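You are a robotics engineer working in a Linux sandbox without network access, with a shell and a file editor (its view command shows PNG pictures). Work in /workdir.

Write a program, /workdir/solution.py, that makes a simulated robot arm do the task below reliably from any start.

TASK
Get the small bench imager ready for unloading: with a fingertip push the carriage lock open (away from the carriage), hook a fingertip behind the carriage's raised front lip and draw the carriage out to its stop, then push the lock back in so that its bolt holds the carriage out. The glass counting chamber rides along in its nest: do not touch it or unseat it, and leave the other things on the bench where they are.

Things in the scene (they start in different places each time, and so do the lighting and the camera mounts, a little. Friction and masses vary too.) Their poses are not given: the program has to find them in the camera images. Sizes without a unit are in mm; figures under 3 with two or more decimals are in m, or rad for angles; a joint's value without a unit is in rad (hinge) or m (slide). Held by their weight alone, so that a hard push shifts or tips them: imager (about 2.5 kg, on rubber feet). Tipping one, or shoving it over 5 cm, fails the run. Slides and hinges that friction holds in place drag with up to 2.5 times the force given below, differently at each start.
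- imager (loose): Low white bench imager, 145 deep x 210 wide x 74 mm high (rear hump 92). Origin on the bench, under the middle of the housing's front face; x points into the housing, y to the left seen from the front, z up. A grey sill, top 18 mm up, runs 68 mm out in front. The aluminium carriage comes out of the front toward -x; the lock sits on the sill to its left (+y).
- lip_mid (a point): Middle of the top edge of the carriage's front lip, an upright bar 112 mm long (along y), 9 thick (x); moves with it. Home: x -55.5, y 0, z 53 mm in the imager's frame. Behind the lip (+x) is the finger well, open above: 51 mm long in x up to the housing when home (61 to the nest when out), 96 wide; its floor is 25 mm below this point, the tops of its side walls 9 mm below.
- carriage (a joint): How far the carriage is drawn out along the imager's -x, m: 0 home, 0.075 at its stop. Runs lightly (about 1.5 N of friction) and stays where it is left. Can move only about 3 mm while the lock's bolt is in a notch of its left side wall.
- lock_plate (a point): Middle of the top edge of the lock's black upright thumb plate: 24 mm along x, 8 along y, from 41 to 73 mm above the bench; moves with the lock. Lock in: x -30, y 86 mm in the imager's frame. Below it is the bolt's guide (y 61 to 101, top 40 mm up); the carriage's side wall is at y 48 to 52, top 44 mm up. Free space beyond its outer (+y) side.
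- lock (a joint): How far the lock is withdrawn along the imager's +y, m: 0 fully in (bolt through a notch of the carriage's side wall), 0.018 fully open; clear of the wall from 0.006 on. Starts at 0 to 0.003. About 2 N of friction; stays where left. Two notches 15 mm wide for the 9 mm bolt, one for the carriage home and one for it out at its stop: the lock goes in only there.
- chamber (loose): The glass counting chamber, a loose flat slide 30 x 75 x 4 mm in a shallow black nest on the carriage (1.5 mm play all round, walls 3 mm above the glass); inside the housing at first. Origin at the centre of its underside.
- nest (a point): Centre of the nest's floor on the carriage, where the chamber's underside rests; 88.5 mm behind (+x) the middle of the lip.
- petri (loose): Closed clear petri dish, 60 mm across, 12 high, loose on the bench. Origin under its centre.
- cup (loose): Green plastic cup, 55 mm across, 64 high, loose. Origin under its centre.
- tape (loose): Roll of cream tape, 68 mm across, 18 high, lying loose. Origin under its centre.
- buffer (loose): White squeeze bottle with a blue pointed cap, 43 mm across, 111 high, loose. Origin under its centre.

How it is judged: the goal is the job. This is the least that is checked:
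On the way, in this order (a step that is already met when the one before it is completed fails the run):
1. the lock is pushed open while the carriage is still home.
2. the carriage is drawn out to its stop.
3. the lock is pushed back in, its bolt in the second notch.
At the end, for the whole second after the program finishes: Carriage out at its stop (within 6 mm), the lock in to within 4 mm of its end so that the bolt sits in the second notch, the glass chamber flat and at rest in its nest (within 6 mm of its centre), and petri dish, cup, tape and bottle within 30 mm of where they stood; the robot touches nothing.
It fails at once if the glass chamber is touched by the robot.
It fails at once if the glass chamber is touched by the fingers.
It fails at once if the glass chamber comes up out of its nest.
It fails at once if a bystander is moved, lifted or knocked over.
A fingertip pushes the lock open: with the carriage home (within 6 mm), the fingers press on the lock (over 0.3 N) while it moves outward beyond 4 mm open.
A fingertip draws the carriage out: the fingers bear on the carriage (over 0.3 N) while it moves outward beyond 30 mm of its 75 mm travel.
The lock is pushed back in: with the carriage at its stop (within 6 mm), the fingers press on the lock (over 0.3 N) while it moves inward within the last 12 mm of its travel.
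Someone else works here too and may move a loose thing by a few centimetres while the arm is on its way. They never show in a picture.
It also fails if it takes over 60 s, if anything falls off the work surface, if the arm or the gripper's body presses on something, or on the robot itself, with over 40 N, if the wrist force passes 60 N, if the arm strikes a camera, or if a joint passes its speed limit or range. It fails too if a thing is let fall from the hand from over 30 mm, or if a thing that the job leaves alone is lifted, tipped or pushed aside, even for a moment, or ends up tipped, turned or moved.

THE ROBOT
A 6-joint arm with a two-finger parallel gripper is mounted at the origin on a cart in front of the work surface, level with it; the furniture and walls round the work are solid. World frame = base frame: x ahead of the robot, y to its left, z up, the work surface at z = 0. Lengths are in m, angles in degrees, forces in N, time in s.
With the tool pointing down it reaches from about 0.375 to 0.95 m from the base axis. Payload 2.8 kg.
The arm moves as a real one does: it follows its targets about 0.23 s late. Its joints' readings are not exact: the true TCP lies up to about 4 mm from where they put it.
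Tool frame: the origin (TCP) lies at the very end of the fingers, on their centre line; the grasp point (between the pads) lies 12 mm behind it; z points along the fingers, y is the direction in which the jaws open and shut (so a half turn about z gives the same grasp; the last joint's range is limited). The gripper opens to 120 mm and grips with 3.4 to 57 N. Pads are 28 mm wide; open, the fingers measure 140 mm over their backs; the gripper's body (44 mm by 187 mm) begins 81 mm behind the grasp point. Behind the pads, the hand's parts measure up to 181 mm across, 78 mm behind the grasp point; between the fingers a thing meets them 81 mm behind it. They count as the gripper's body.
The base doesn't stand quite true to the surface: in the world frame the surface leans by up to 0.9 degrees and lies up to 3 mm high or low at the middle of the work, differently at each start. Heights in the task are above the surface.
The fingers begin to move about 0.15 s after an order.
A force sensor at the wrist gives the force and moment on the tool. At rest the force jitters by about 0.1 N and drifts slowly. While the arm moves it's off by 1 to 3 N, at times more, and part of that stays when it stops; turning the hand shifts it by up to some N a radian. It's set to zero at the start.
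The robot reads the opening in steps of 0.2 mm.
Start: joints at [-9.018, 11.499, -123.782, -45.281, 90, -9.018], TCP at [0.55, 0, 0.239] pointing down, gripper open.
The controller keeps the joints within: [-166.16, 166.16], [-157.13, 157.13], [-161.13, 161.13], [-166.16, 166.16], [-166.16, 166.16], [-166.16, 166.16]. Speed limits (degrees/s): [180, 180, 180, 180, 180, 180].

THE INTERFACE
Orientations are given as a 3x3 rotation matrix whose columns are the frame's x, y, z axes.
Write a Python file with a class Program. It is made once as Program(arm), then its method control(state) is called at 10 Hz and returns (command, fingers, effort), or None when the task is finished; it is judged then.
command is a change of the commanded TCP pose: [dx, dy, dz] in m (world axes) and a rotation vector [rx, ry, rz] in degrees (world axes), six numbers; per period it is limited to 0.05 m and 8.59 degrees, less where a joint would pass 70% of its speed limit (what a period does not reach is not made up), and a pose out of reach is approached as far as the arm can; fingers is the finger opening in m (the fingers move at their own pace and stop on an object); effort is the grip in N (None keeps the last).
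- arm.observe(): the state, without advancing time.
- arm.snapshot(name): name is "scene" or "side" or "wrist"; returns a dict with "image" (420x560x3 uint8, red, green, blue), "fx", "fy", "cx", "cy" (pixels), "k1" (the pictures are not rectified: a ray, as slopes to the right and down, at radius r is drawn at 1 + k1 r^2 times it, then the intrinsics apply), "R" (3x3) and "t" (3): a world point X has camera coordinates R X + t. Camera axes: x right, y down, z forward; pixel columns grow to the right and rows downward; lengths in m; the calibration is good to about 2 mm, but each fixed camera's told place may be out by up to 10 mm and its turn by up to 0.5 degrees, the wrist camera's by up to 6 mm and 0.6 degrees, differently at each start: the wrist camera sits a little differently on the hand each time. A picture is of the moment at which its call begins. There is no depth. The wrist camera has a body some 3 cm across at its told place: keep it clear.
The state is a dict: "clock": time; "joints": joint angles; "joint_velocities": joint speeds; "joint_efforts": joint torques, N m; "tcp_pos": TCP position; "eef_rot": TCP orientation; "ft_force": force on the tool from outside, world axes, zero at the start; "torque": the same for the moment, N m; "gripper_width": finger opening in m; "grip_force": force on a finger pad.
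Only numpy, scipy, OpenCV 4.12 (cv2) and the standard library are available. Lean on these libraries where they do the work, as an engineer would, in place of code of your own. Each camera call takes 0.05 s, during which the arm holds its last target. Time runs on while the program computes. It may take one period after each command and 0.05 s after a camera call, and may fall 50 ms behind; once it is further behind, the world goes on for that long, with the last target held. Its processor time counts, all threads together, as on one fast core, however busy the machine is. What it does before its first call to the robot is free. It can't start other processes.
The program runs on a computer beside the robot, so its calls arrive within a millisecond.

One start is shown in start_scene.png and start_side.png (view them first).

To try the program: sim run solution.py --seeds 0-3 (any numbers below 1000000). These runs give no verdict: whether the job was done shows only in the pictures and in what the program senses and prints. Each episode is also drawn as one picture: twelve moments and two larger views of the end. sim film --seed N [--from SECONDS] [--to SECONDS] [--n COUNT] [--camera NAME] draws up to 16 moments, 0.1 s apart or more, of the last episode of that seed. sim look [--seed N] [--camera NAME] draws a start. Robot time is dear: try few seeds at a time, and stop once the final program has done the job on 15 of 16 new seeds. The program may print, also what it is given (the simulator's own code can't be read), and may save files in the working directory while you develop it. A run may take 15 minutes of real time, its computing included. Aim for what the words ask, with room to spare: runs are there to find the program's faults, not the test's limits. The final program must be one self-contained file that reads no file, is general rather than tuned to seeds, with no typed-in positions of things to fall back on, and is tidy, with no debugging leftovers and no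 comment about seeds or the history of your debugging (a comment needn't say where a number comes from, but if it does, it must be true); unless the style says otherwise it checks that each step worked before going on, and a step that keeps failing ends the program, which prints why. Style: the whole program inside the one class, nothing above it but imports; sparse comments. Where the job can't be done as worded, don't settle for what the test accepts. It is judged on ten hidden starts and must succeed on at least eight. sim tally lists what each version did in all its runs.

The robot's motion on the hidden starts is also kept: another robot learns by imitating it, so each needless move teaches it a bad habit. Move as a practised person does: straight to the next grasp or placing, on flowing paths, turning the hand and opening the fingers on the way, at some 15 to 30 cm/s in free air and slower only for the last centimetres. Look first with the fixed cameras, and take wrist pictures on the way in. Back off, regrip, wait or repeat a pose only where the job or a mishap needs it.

View /workdir/start_scene.png

View /workdir/start_side.png

```bash
cd /workdir; ls -la; sim --help; sim run --help; sim look --help; sim film --help; nproc; python3 -c "import cv2,scipy,numpy;print(cv2.__version__,scipy.__version__,numpy.__version__)"
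```

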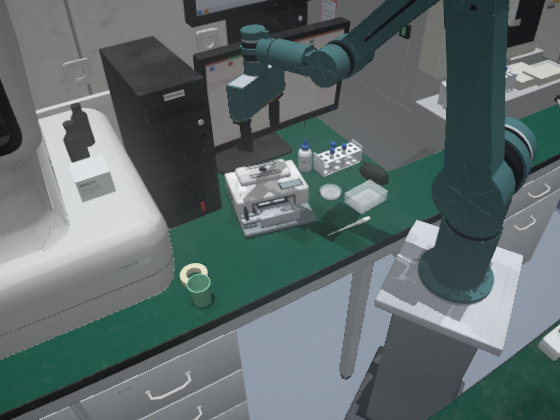

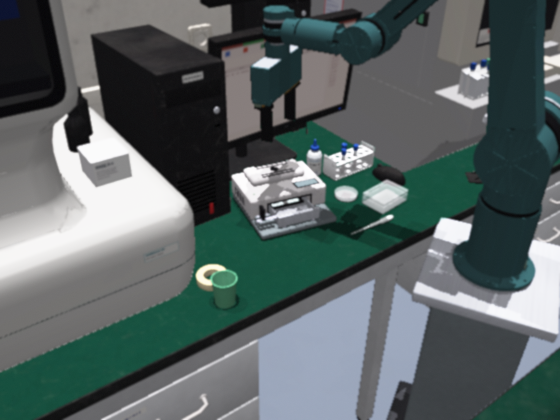

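```text
total 556
drwxr-xr-x  3 agent agent   4096 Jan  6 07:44 .
drwxr-xr-x 23 root  root    4096 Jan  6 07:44 ..
drwxr-xr-x  2 agent agent   4096 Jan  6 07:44 pics
-rw-r--r--  1 agent agent 281816 Jan  1  1970 start_scene.png
-rw-r--r--  1 agent agent 273540 Jan  1  1970 start_side.png
usage: sim [-h] {run,look,film,tally} ...

positional arguments:
  {run,look,film,tally}

options:
  -h, --help            show this help message and exit
usage: sim run [-h] [--seeds SEEDS] [--film] program

positional arguments:
  program

options:
  -h, --help     show this help message and exit
  --seeds SEEDS
  --film
usage: sim look [-h] [--seed SEED] [--camera CAMERA]

options:
  -h, --help       show this help message and exit
  --seed SEED
  --camera CAMERA
usage: sim film [-h] [--seed SEED] [--from START] [--to STOP] [--n N]
                [--camera CAMERA]

options:
  -h, --help       show this help message and exit
  --seed SEED
  --from START
  --to STOP
  --n N
  --camera CAMERA
4
4.12.0 1.16.1 2.3.5
```

```bash
cd /workdir; for s in 0 1 2; do for c in scene side wrist; do sim look --seed $s --camera $c; done; done; ls -la pics; sim tally
```

```text
picture: /workdir/pics/look_1.png
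picture: /workdir/pics/look_2.png
picture: /workdir/pics/look_3.png
picture: /workdir/pics/look_4.png
picture: /workdir/pics/look_5.png
picture: /workdir/pics/look_6.png
picture: /workdir/pics/look_7.png
picture: /workdir/pics/look_8.png
picture: /workdir/pics/look_9.png
total 2476
drwxr-xr-x 2 agent agent   4096 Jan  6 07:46 .
drwxr-xr-x 3 agent agent   4096 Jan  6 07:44 ..
-rw-r--r-- 1 agent agent 275426 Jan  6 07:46 look_1.png
-rw-r--r-- 1 agent agent 270992 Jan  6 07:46 look_2.png
-rw-r--r-- 1 agent agent 275509 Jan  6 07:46 look_3.png
-rw-r--r-- 1 agent agent 286954 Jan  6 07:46 look_4.png
-rw-r--r-- 1 agent agent 275560 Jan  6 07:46 look_5.png
-rw-r--r-- 1 agent agent 267135 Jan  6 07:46 look_6.png
-rw-r--r-- 1 agent agent 292709 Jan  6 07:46 look_7.png
-rw-r--r-- 1 agent agent 273719 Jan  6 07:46 look_8.png
-rw-r--r-- 1 agent agent 285174 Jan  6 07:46 look_9.png
no runs yet
```

```bash
cd /workdir; python3 -c "
import cv2,numpy as np
im=[cv2.imread(f'pics/look_{i}.png') for i in range(1,10)]
print(im[0].shape)
cv2.imwrite('m.png',np.vstack([np.hstack(im[i:i+3]) for i in (0,3,6)]))"
```

View /workdir/m.png

```text
(420, 560, 3)
```

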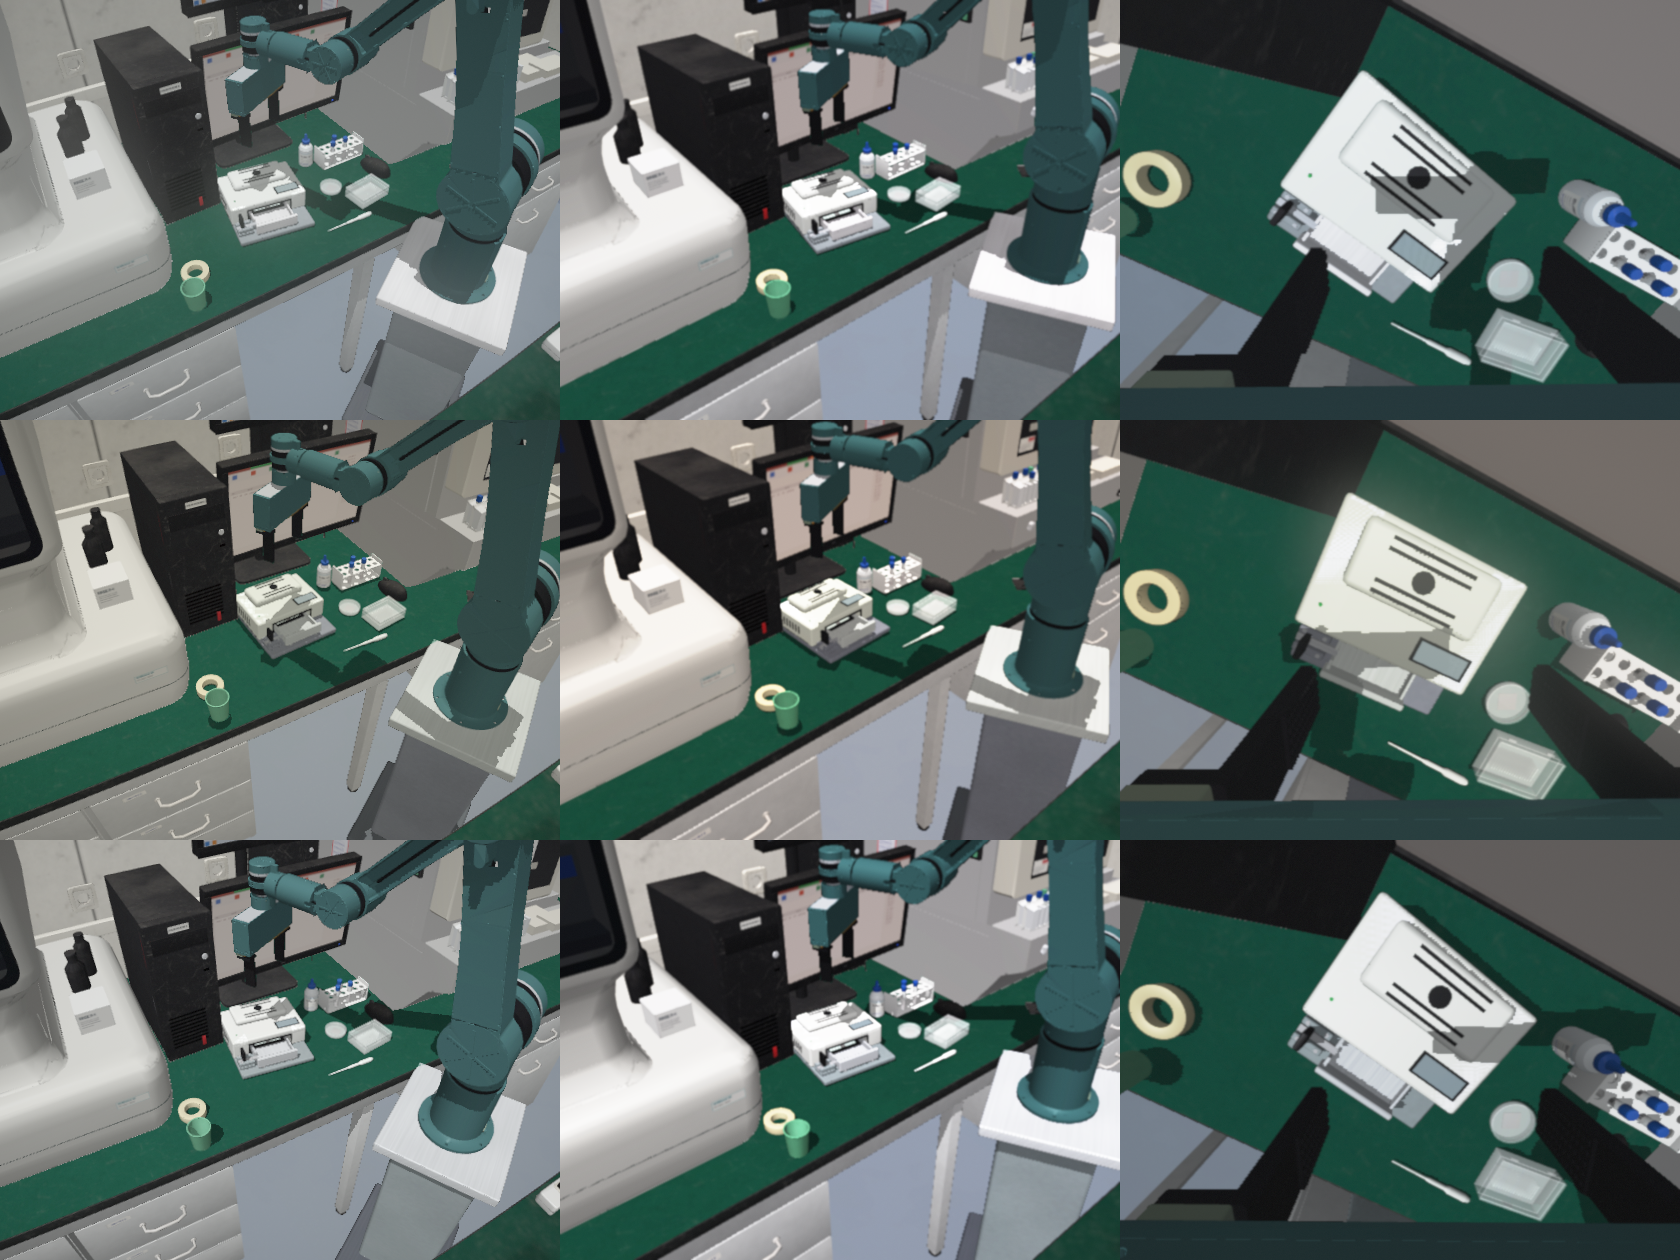

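```bash
cd /workdir; mkdir -p dev data; cat > dev/probe0.py <<'E'
import numpy as np, pickle, time
class Program:
    def __init__(s, arm):
        s.arm=arm; s.n=0
    def control(s, st):
        if s.n==0:
            s.d={c:s.arm.snapshot(c) for c in ('scene','side','wrist')}; s.d['st']=st
            np.set_printoptions(precision=4,suppress=True)
            print(st)
            for c in ('scene','side','wrist'):
                k=s.d[c]; R=np.array(k['R']); print(c,{a:b for a,b in k.items() if a!='image'}, -R.T@np.array(k['t']))
        s.n+=1
        if s.n<10: return [0]*6,0.0,10
        s.d['w2']=s.arm.snapshot('wrist'); s.d['s2']=s.arm.snapshot('side'); print(st['gripper_width'])
        pickle.dump(s.d,open('/workdir/data/p0_%d.pkl'%(time.time()*1000),'wb'))
E
sim run dev/probe0.py --seeds 0; ls data
```

```text
seed 0: ran (2.45 s)
  peaks (forces smoothed over 0.04 s; joint_speed as a share of its limit): {'wrist_N': 0.13, 'joint_speed': 0.0}
  printed:
    {'clock': 0.0, 'joints': array([  -9.0167,   11.7784, -123.7996,  -45.0139,   90.002 ,   -9.0186]), 'joint_velocities': array([ 0.1178, -0.045 , -0.2163, -0.0174, -0.0542,  0.0042]), 'joint_efforts': array([ -0.2978, -23.1239,  23.6143,  -3.8869,  -0.0204,   0.0141]), 'tcp_pos': array([0.5483, 0.0003, 0.2348]), 'eef_rot': array([[ 1.    ,  0.    , -0.0097],
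           [ 0.    , -1.    ,  0.0016],
           [-0.0097, -0.0016, -1.    ]]), 'ft_force': array([0., 0., 0.]), 'torque': array([-0.    , -0.0005,  0.0003]), 'grip_force': 0.0, 'gripper_width': 0.12012}
    scene {'fx': 451.7147147579489, 'fy': 451.7147147579489, 'cx': 278.1044244933636, 'cy': 205.98163830348318, 'k1': -0.11647887129310353, 'R': array([[-0.8689, -0.4946, -0.0222],
           [-0.3246,  0.603 , -0.7287],
           [ 0.3738, -0.6259, -0.6845]]), 't': array([0.4263, 0.1609, 1.0822])} [0.0181 0.7912 0.8674]
    side {'fx': 548.0845330046815, 'fy': 548.0845330046815, 'cx': 288.439805286468, 'cy': 204.52782655274223, 'k1': -0.03175290724489206, 'R': array([[-0.9257, -0.378 , -0.0129],
           [-0.201 ,  0.5206, -0.8298],
           [ 0.3204, -0.7656, -0.5579]]), 't': array([0.4603, 0.1172, 1.2709])} [0.0425 1.086  0.8122]
    wrist {'fx': 312.4425223241412, 'fy': 312.4425223241412, 'cx': 276.89978374439767, 'cy': 207.62319645905487, 'k1': -0.0016693196218929584, 'R': array([[ 0.0004, -1.    , -0.0015],
           [-0.9539, -0.0008,  0.3   ],
           [-0.3   ,  0.0013, -0.9539]]), 't': array([0.0207, 0.4855, 0.5679])} [0.6335 0.0203 0.3961]
    0.00044
seed 0 drawn, picture: /workdir/pics/film_1_0.png
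1 run
p0_1799221598804.pkl
```

```bash
cd /workdir; python3 -c "
import cv2,numpy as np,pickle,glob
d=pickle.load(open(glob.glob('data/p0*')[0],'rb'))
a=cv2.resize(d['w2']['image'][...,::-1],None,fx=2.5,fy=2.5,interpolation=cv2.INTER_CUBIC)
b=cv2.resize(d['s2']['image'][0:262,190:340,::-1],None,fx=4,fy=4,interpolation=cv2.INTER_CUBIC)
cv2.imwrite('m.png',np.hstack([a[:1048],b]))"
```

View /workdir/m.png

View /workdir/pics/film_1_0.png

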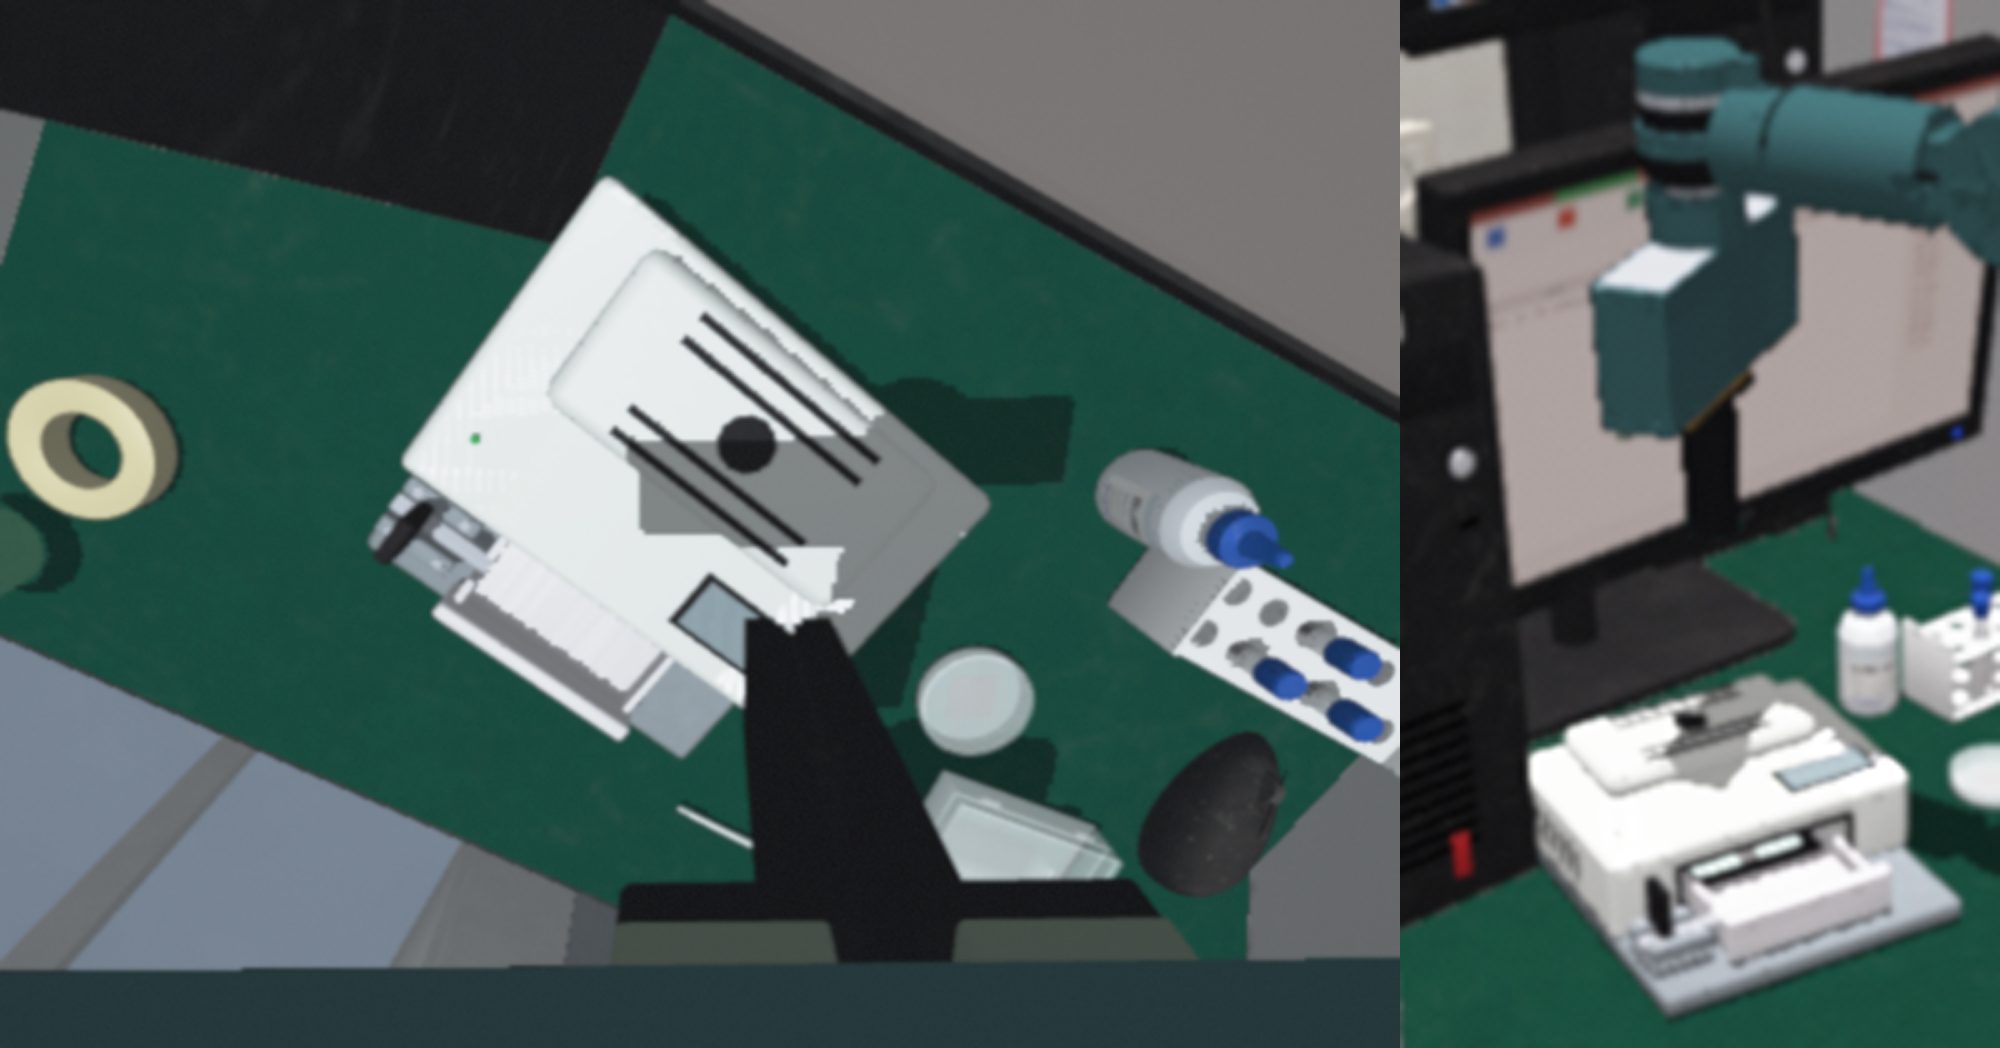

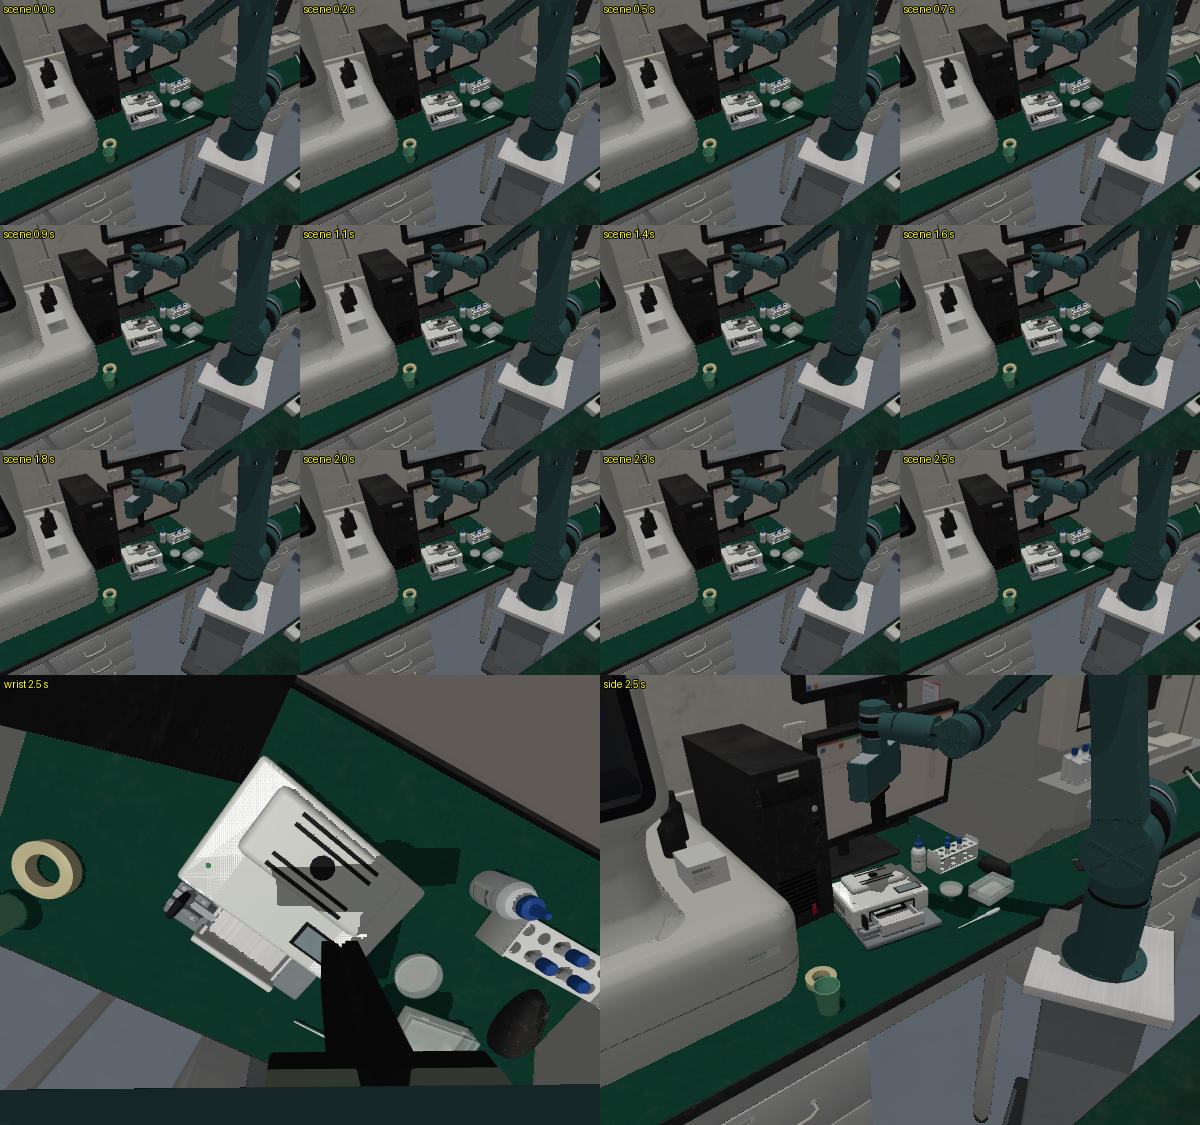

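```bash
cd /workdir; cat > dev/u.py <<'E'
import cv2,numpy as np,pickle,glob
np.set_printoptions(precision=4,suppress=True,linewidth=160)
def ray(s,uv):
    d=(np.array(uv,float)-[s['cx'],s['cy']])/[s['fx'],s['fy']]; u=d.copy()
    for _ in range(8): u=d/(1+s['k1']*(u*u).sum(-1,keepdims=True))
    return np.concatenate([u,np.ones(u.shape[:-1]+(1,))],-1)@np.array(s['R'])
def cen(s): return -np.array(s['R']).T@np.array(s['t'])
def back(s,uv,z):
    r=ray(s,uv); c=cen(s); return c+r*((z-c[2])/r[...,2:3])
def proj(s,X):
    c=np.asarray(X)@np.array(s['R']).T+s['t']; u=c[...,:2]/c[...,2:]
    return u*(1+s['k1']*(u*u).sum(-1,keepdims=True))*[s['fx'],s['fy']]+[s['cx'],s['cy']]
E
python3 -c "
import sys;sys.path.insert(0,'dev')
from u import *
d=pickle.load(open(glob.glob('data/p0*')[0],'rb'));s=d['w2']
P=lambda *a:(np.array(a)+.5)/2.5-.5
for n,p,z in [('FL',(400,465),.072),('RL',(605,175),.072),('RR',(992,503),.072),('lipL',(435,612),.053),('lipR',(625,738),.053),('plate',(400,535),.073),('tower1',(45,120),0),('tower2',(550,240),0),('edge',(0,635),0),('edge',(615,905),0)]: print(n,back(s,P(*p),z))
st=d['st'];print(st['eef_rot'].T@(cen(d['wrist'])-st['tcp_pos']))
"
for s in 3 4 5 6 7 8 9 10 11 12 13 14; do sim look --seed $s --camera wrist >/dev/null; done
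python3 -c "
import cv2,numpy as np
im=[cv2.imread(f'pics/look_{i}.png') for i in range(10,22)]
cv2.imwrite('m.png',np.vstack([np.hstack(im[i:i+3]) for i in (0,3,6,9)]))"
```

View /workdir/m.png

```text
FL [0.5559 0.1456 0.072 ]
RL [0.6696 0.0545 0.072 ]
RR [ 0.5392 -0.1083  0.072 ]
lipL [0.4792 0.1443 0.053 ]
lipR [0.41   0.0551 0.053 ]
plate [0.5248 0.1487 0.073 ]
tower1 [0.701  0.3184 0.    ]
tower2 [0.649  0.0893 0.    ]
edge [0.441  0.4083 0.    ]
edge [0.2546 0.0699 0.    ]
[ 0.0836 -0.0203 -0.1621]
```

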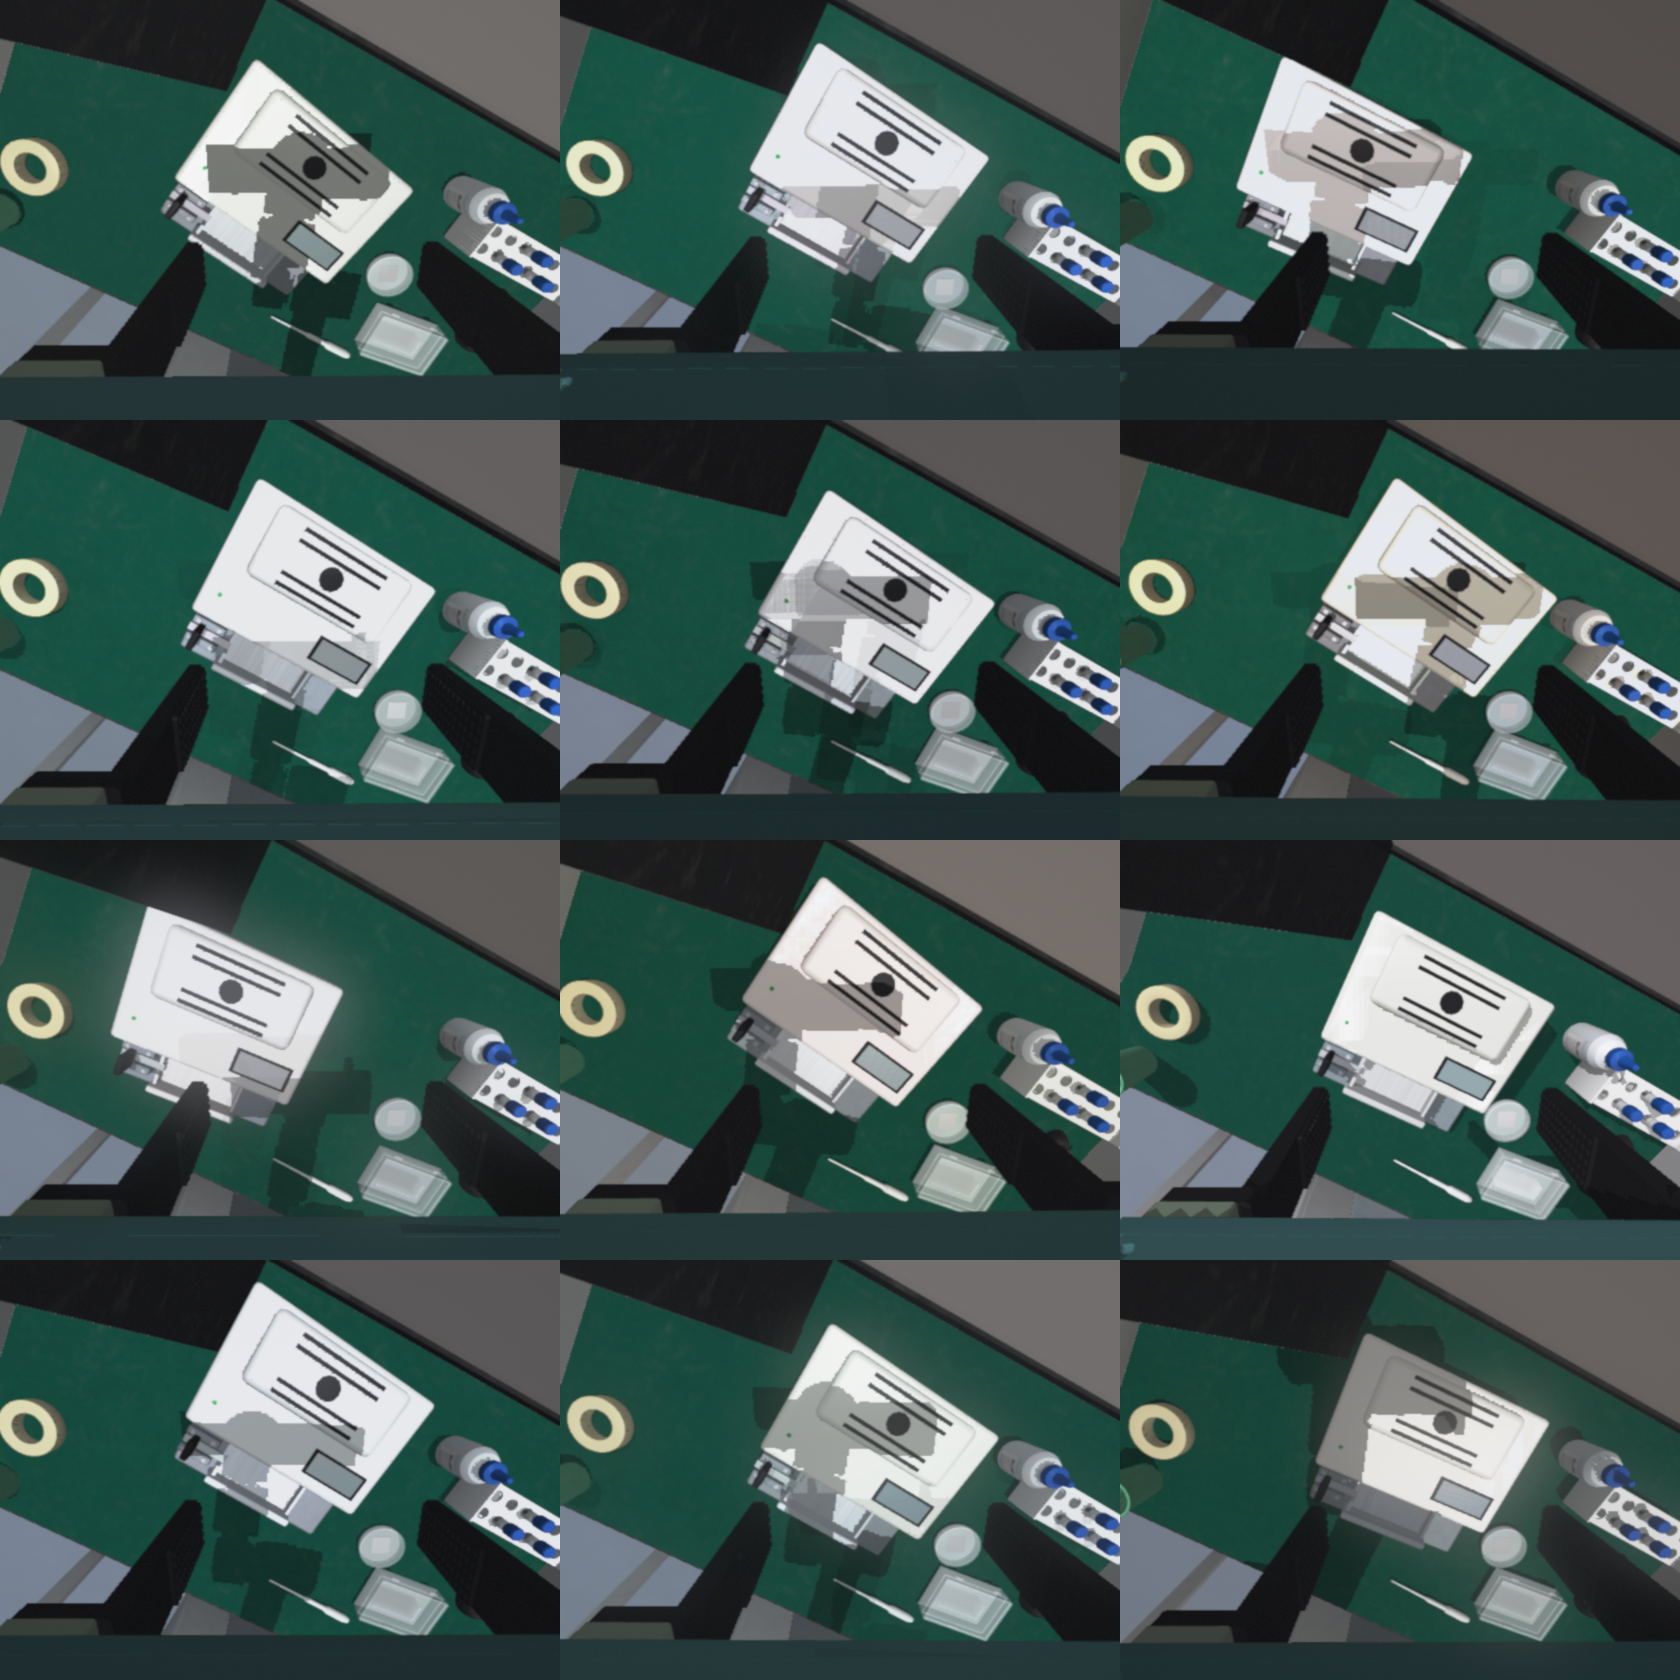

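```bash
cd /workdir; python3 -c "
import sys;sys.path.insert(0,'dev')
from u import *
d=pickle.load(open(glob.glob('data/p0*')[0],'rb'))
out=[]
for c in ('scene','side','w2'):
    s=d[c]
    X,Y=np.meshgrid(1.1-np.arange(900)*.001,.45-np.arange(660)*.00125,indexing='ij')
    X,Y=np.meshgrid(1.1-np.arange(900)*.001,.4-np.arange(660)*.001,indexing='ij')
    uv=proj(s,np.stack([X,Y,0*X],-1)).astype('f4')
    im=cv2.remap(s['image'][...,::-1],uv,None,cv2.INTER_LINEAR)
    im=(255*(im/255.)**.6).astype('u1')
    for k in range(0,900,100): cv2.line(im,(0,k),(660,k),(0,255,255),1); cv2.putText(im,'%.1f'%(1.1-k*.001),(0,k+12),0,.4,(0,255,255))
    for k in range(0,660,100): cv2.line(im,(k,0),(k,900),(0,255,255),1); cv2.putText(im,'%.1f'%(.4-k*.001),(k,890),0,.4,(0,255,255))
    out.append(im)
cv2.imwrite('m.png',np.hstack(out))
"
```

View /workdir/m.png

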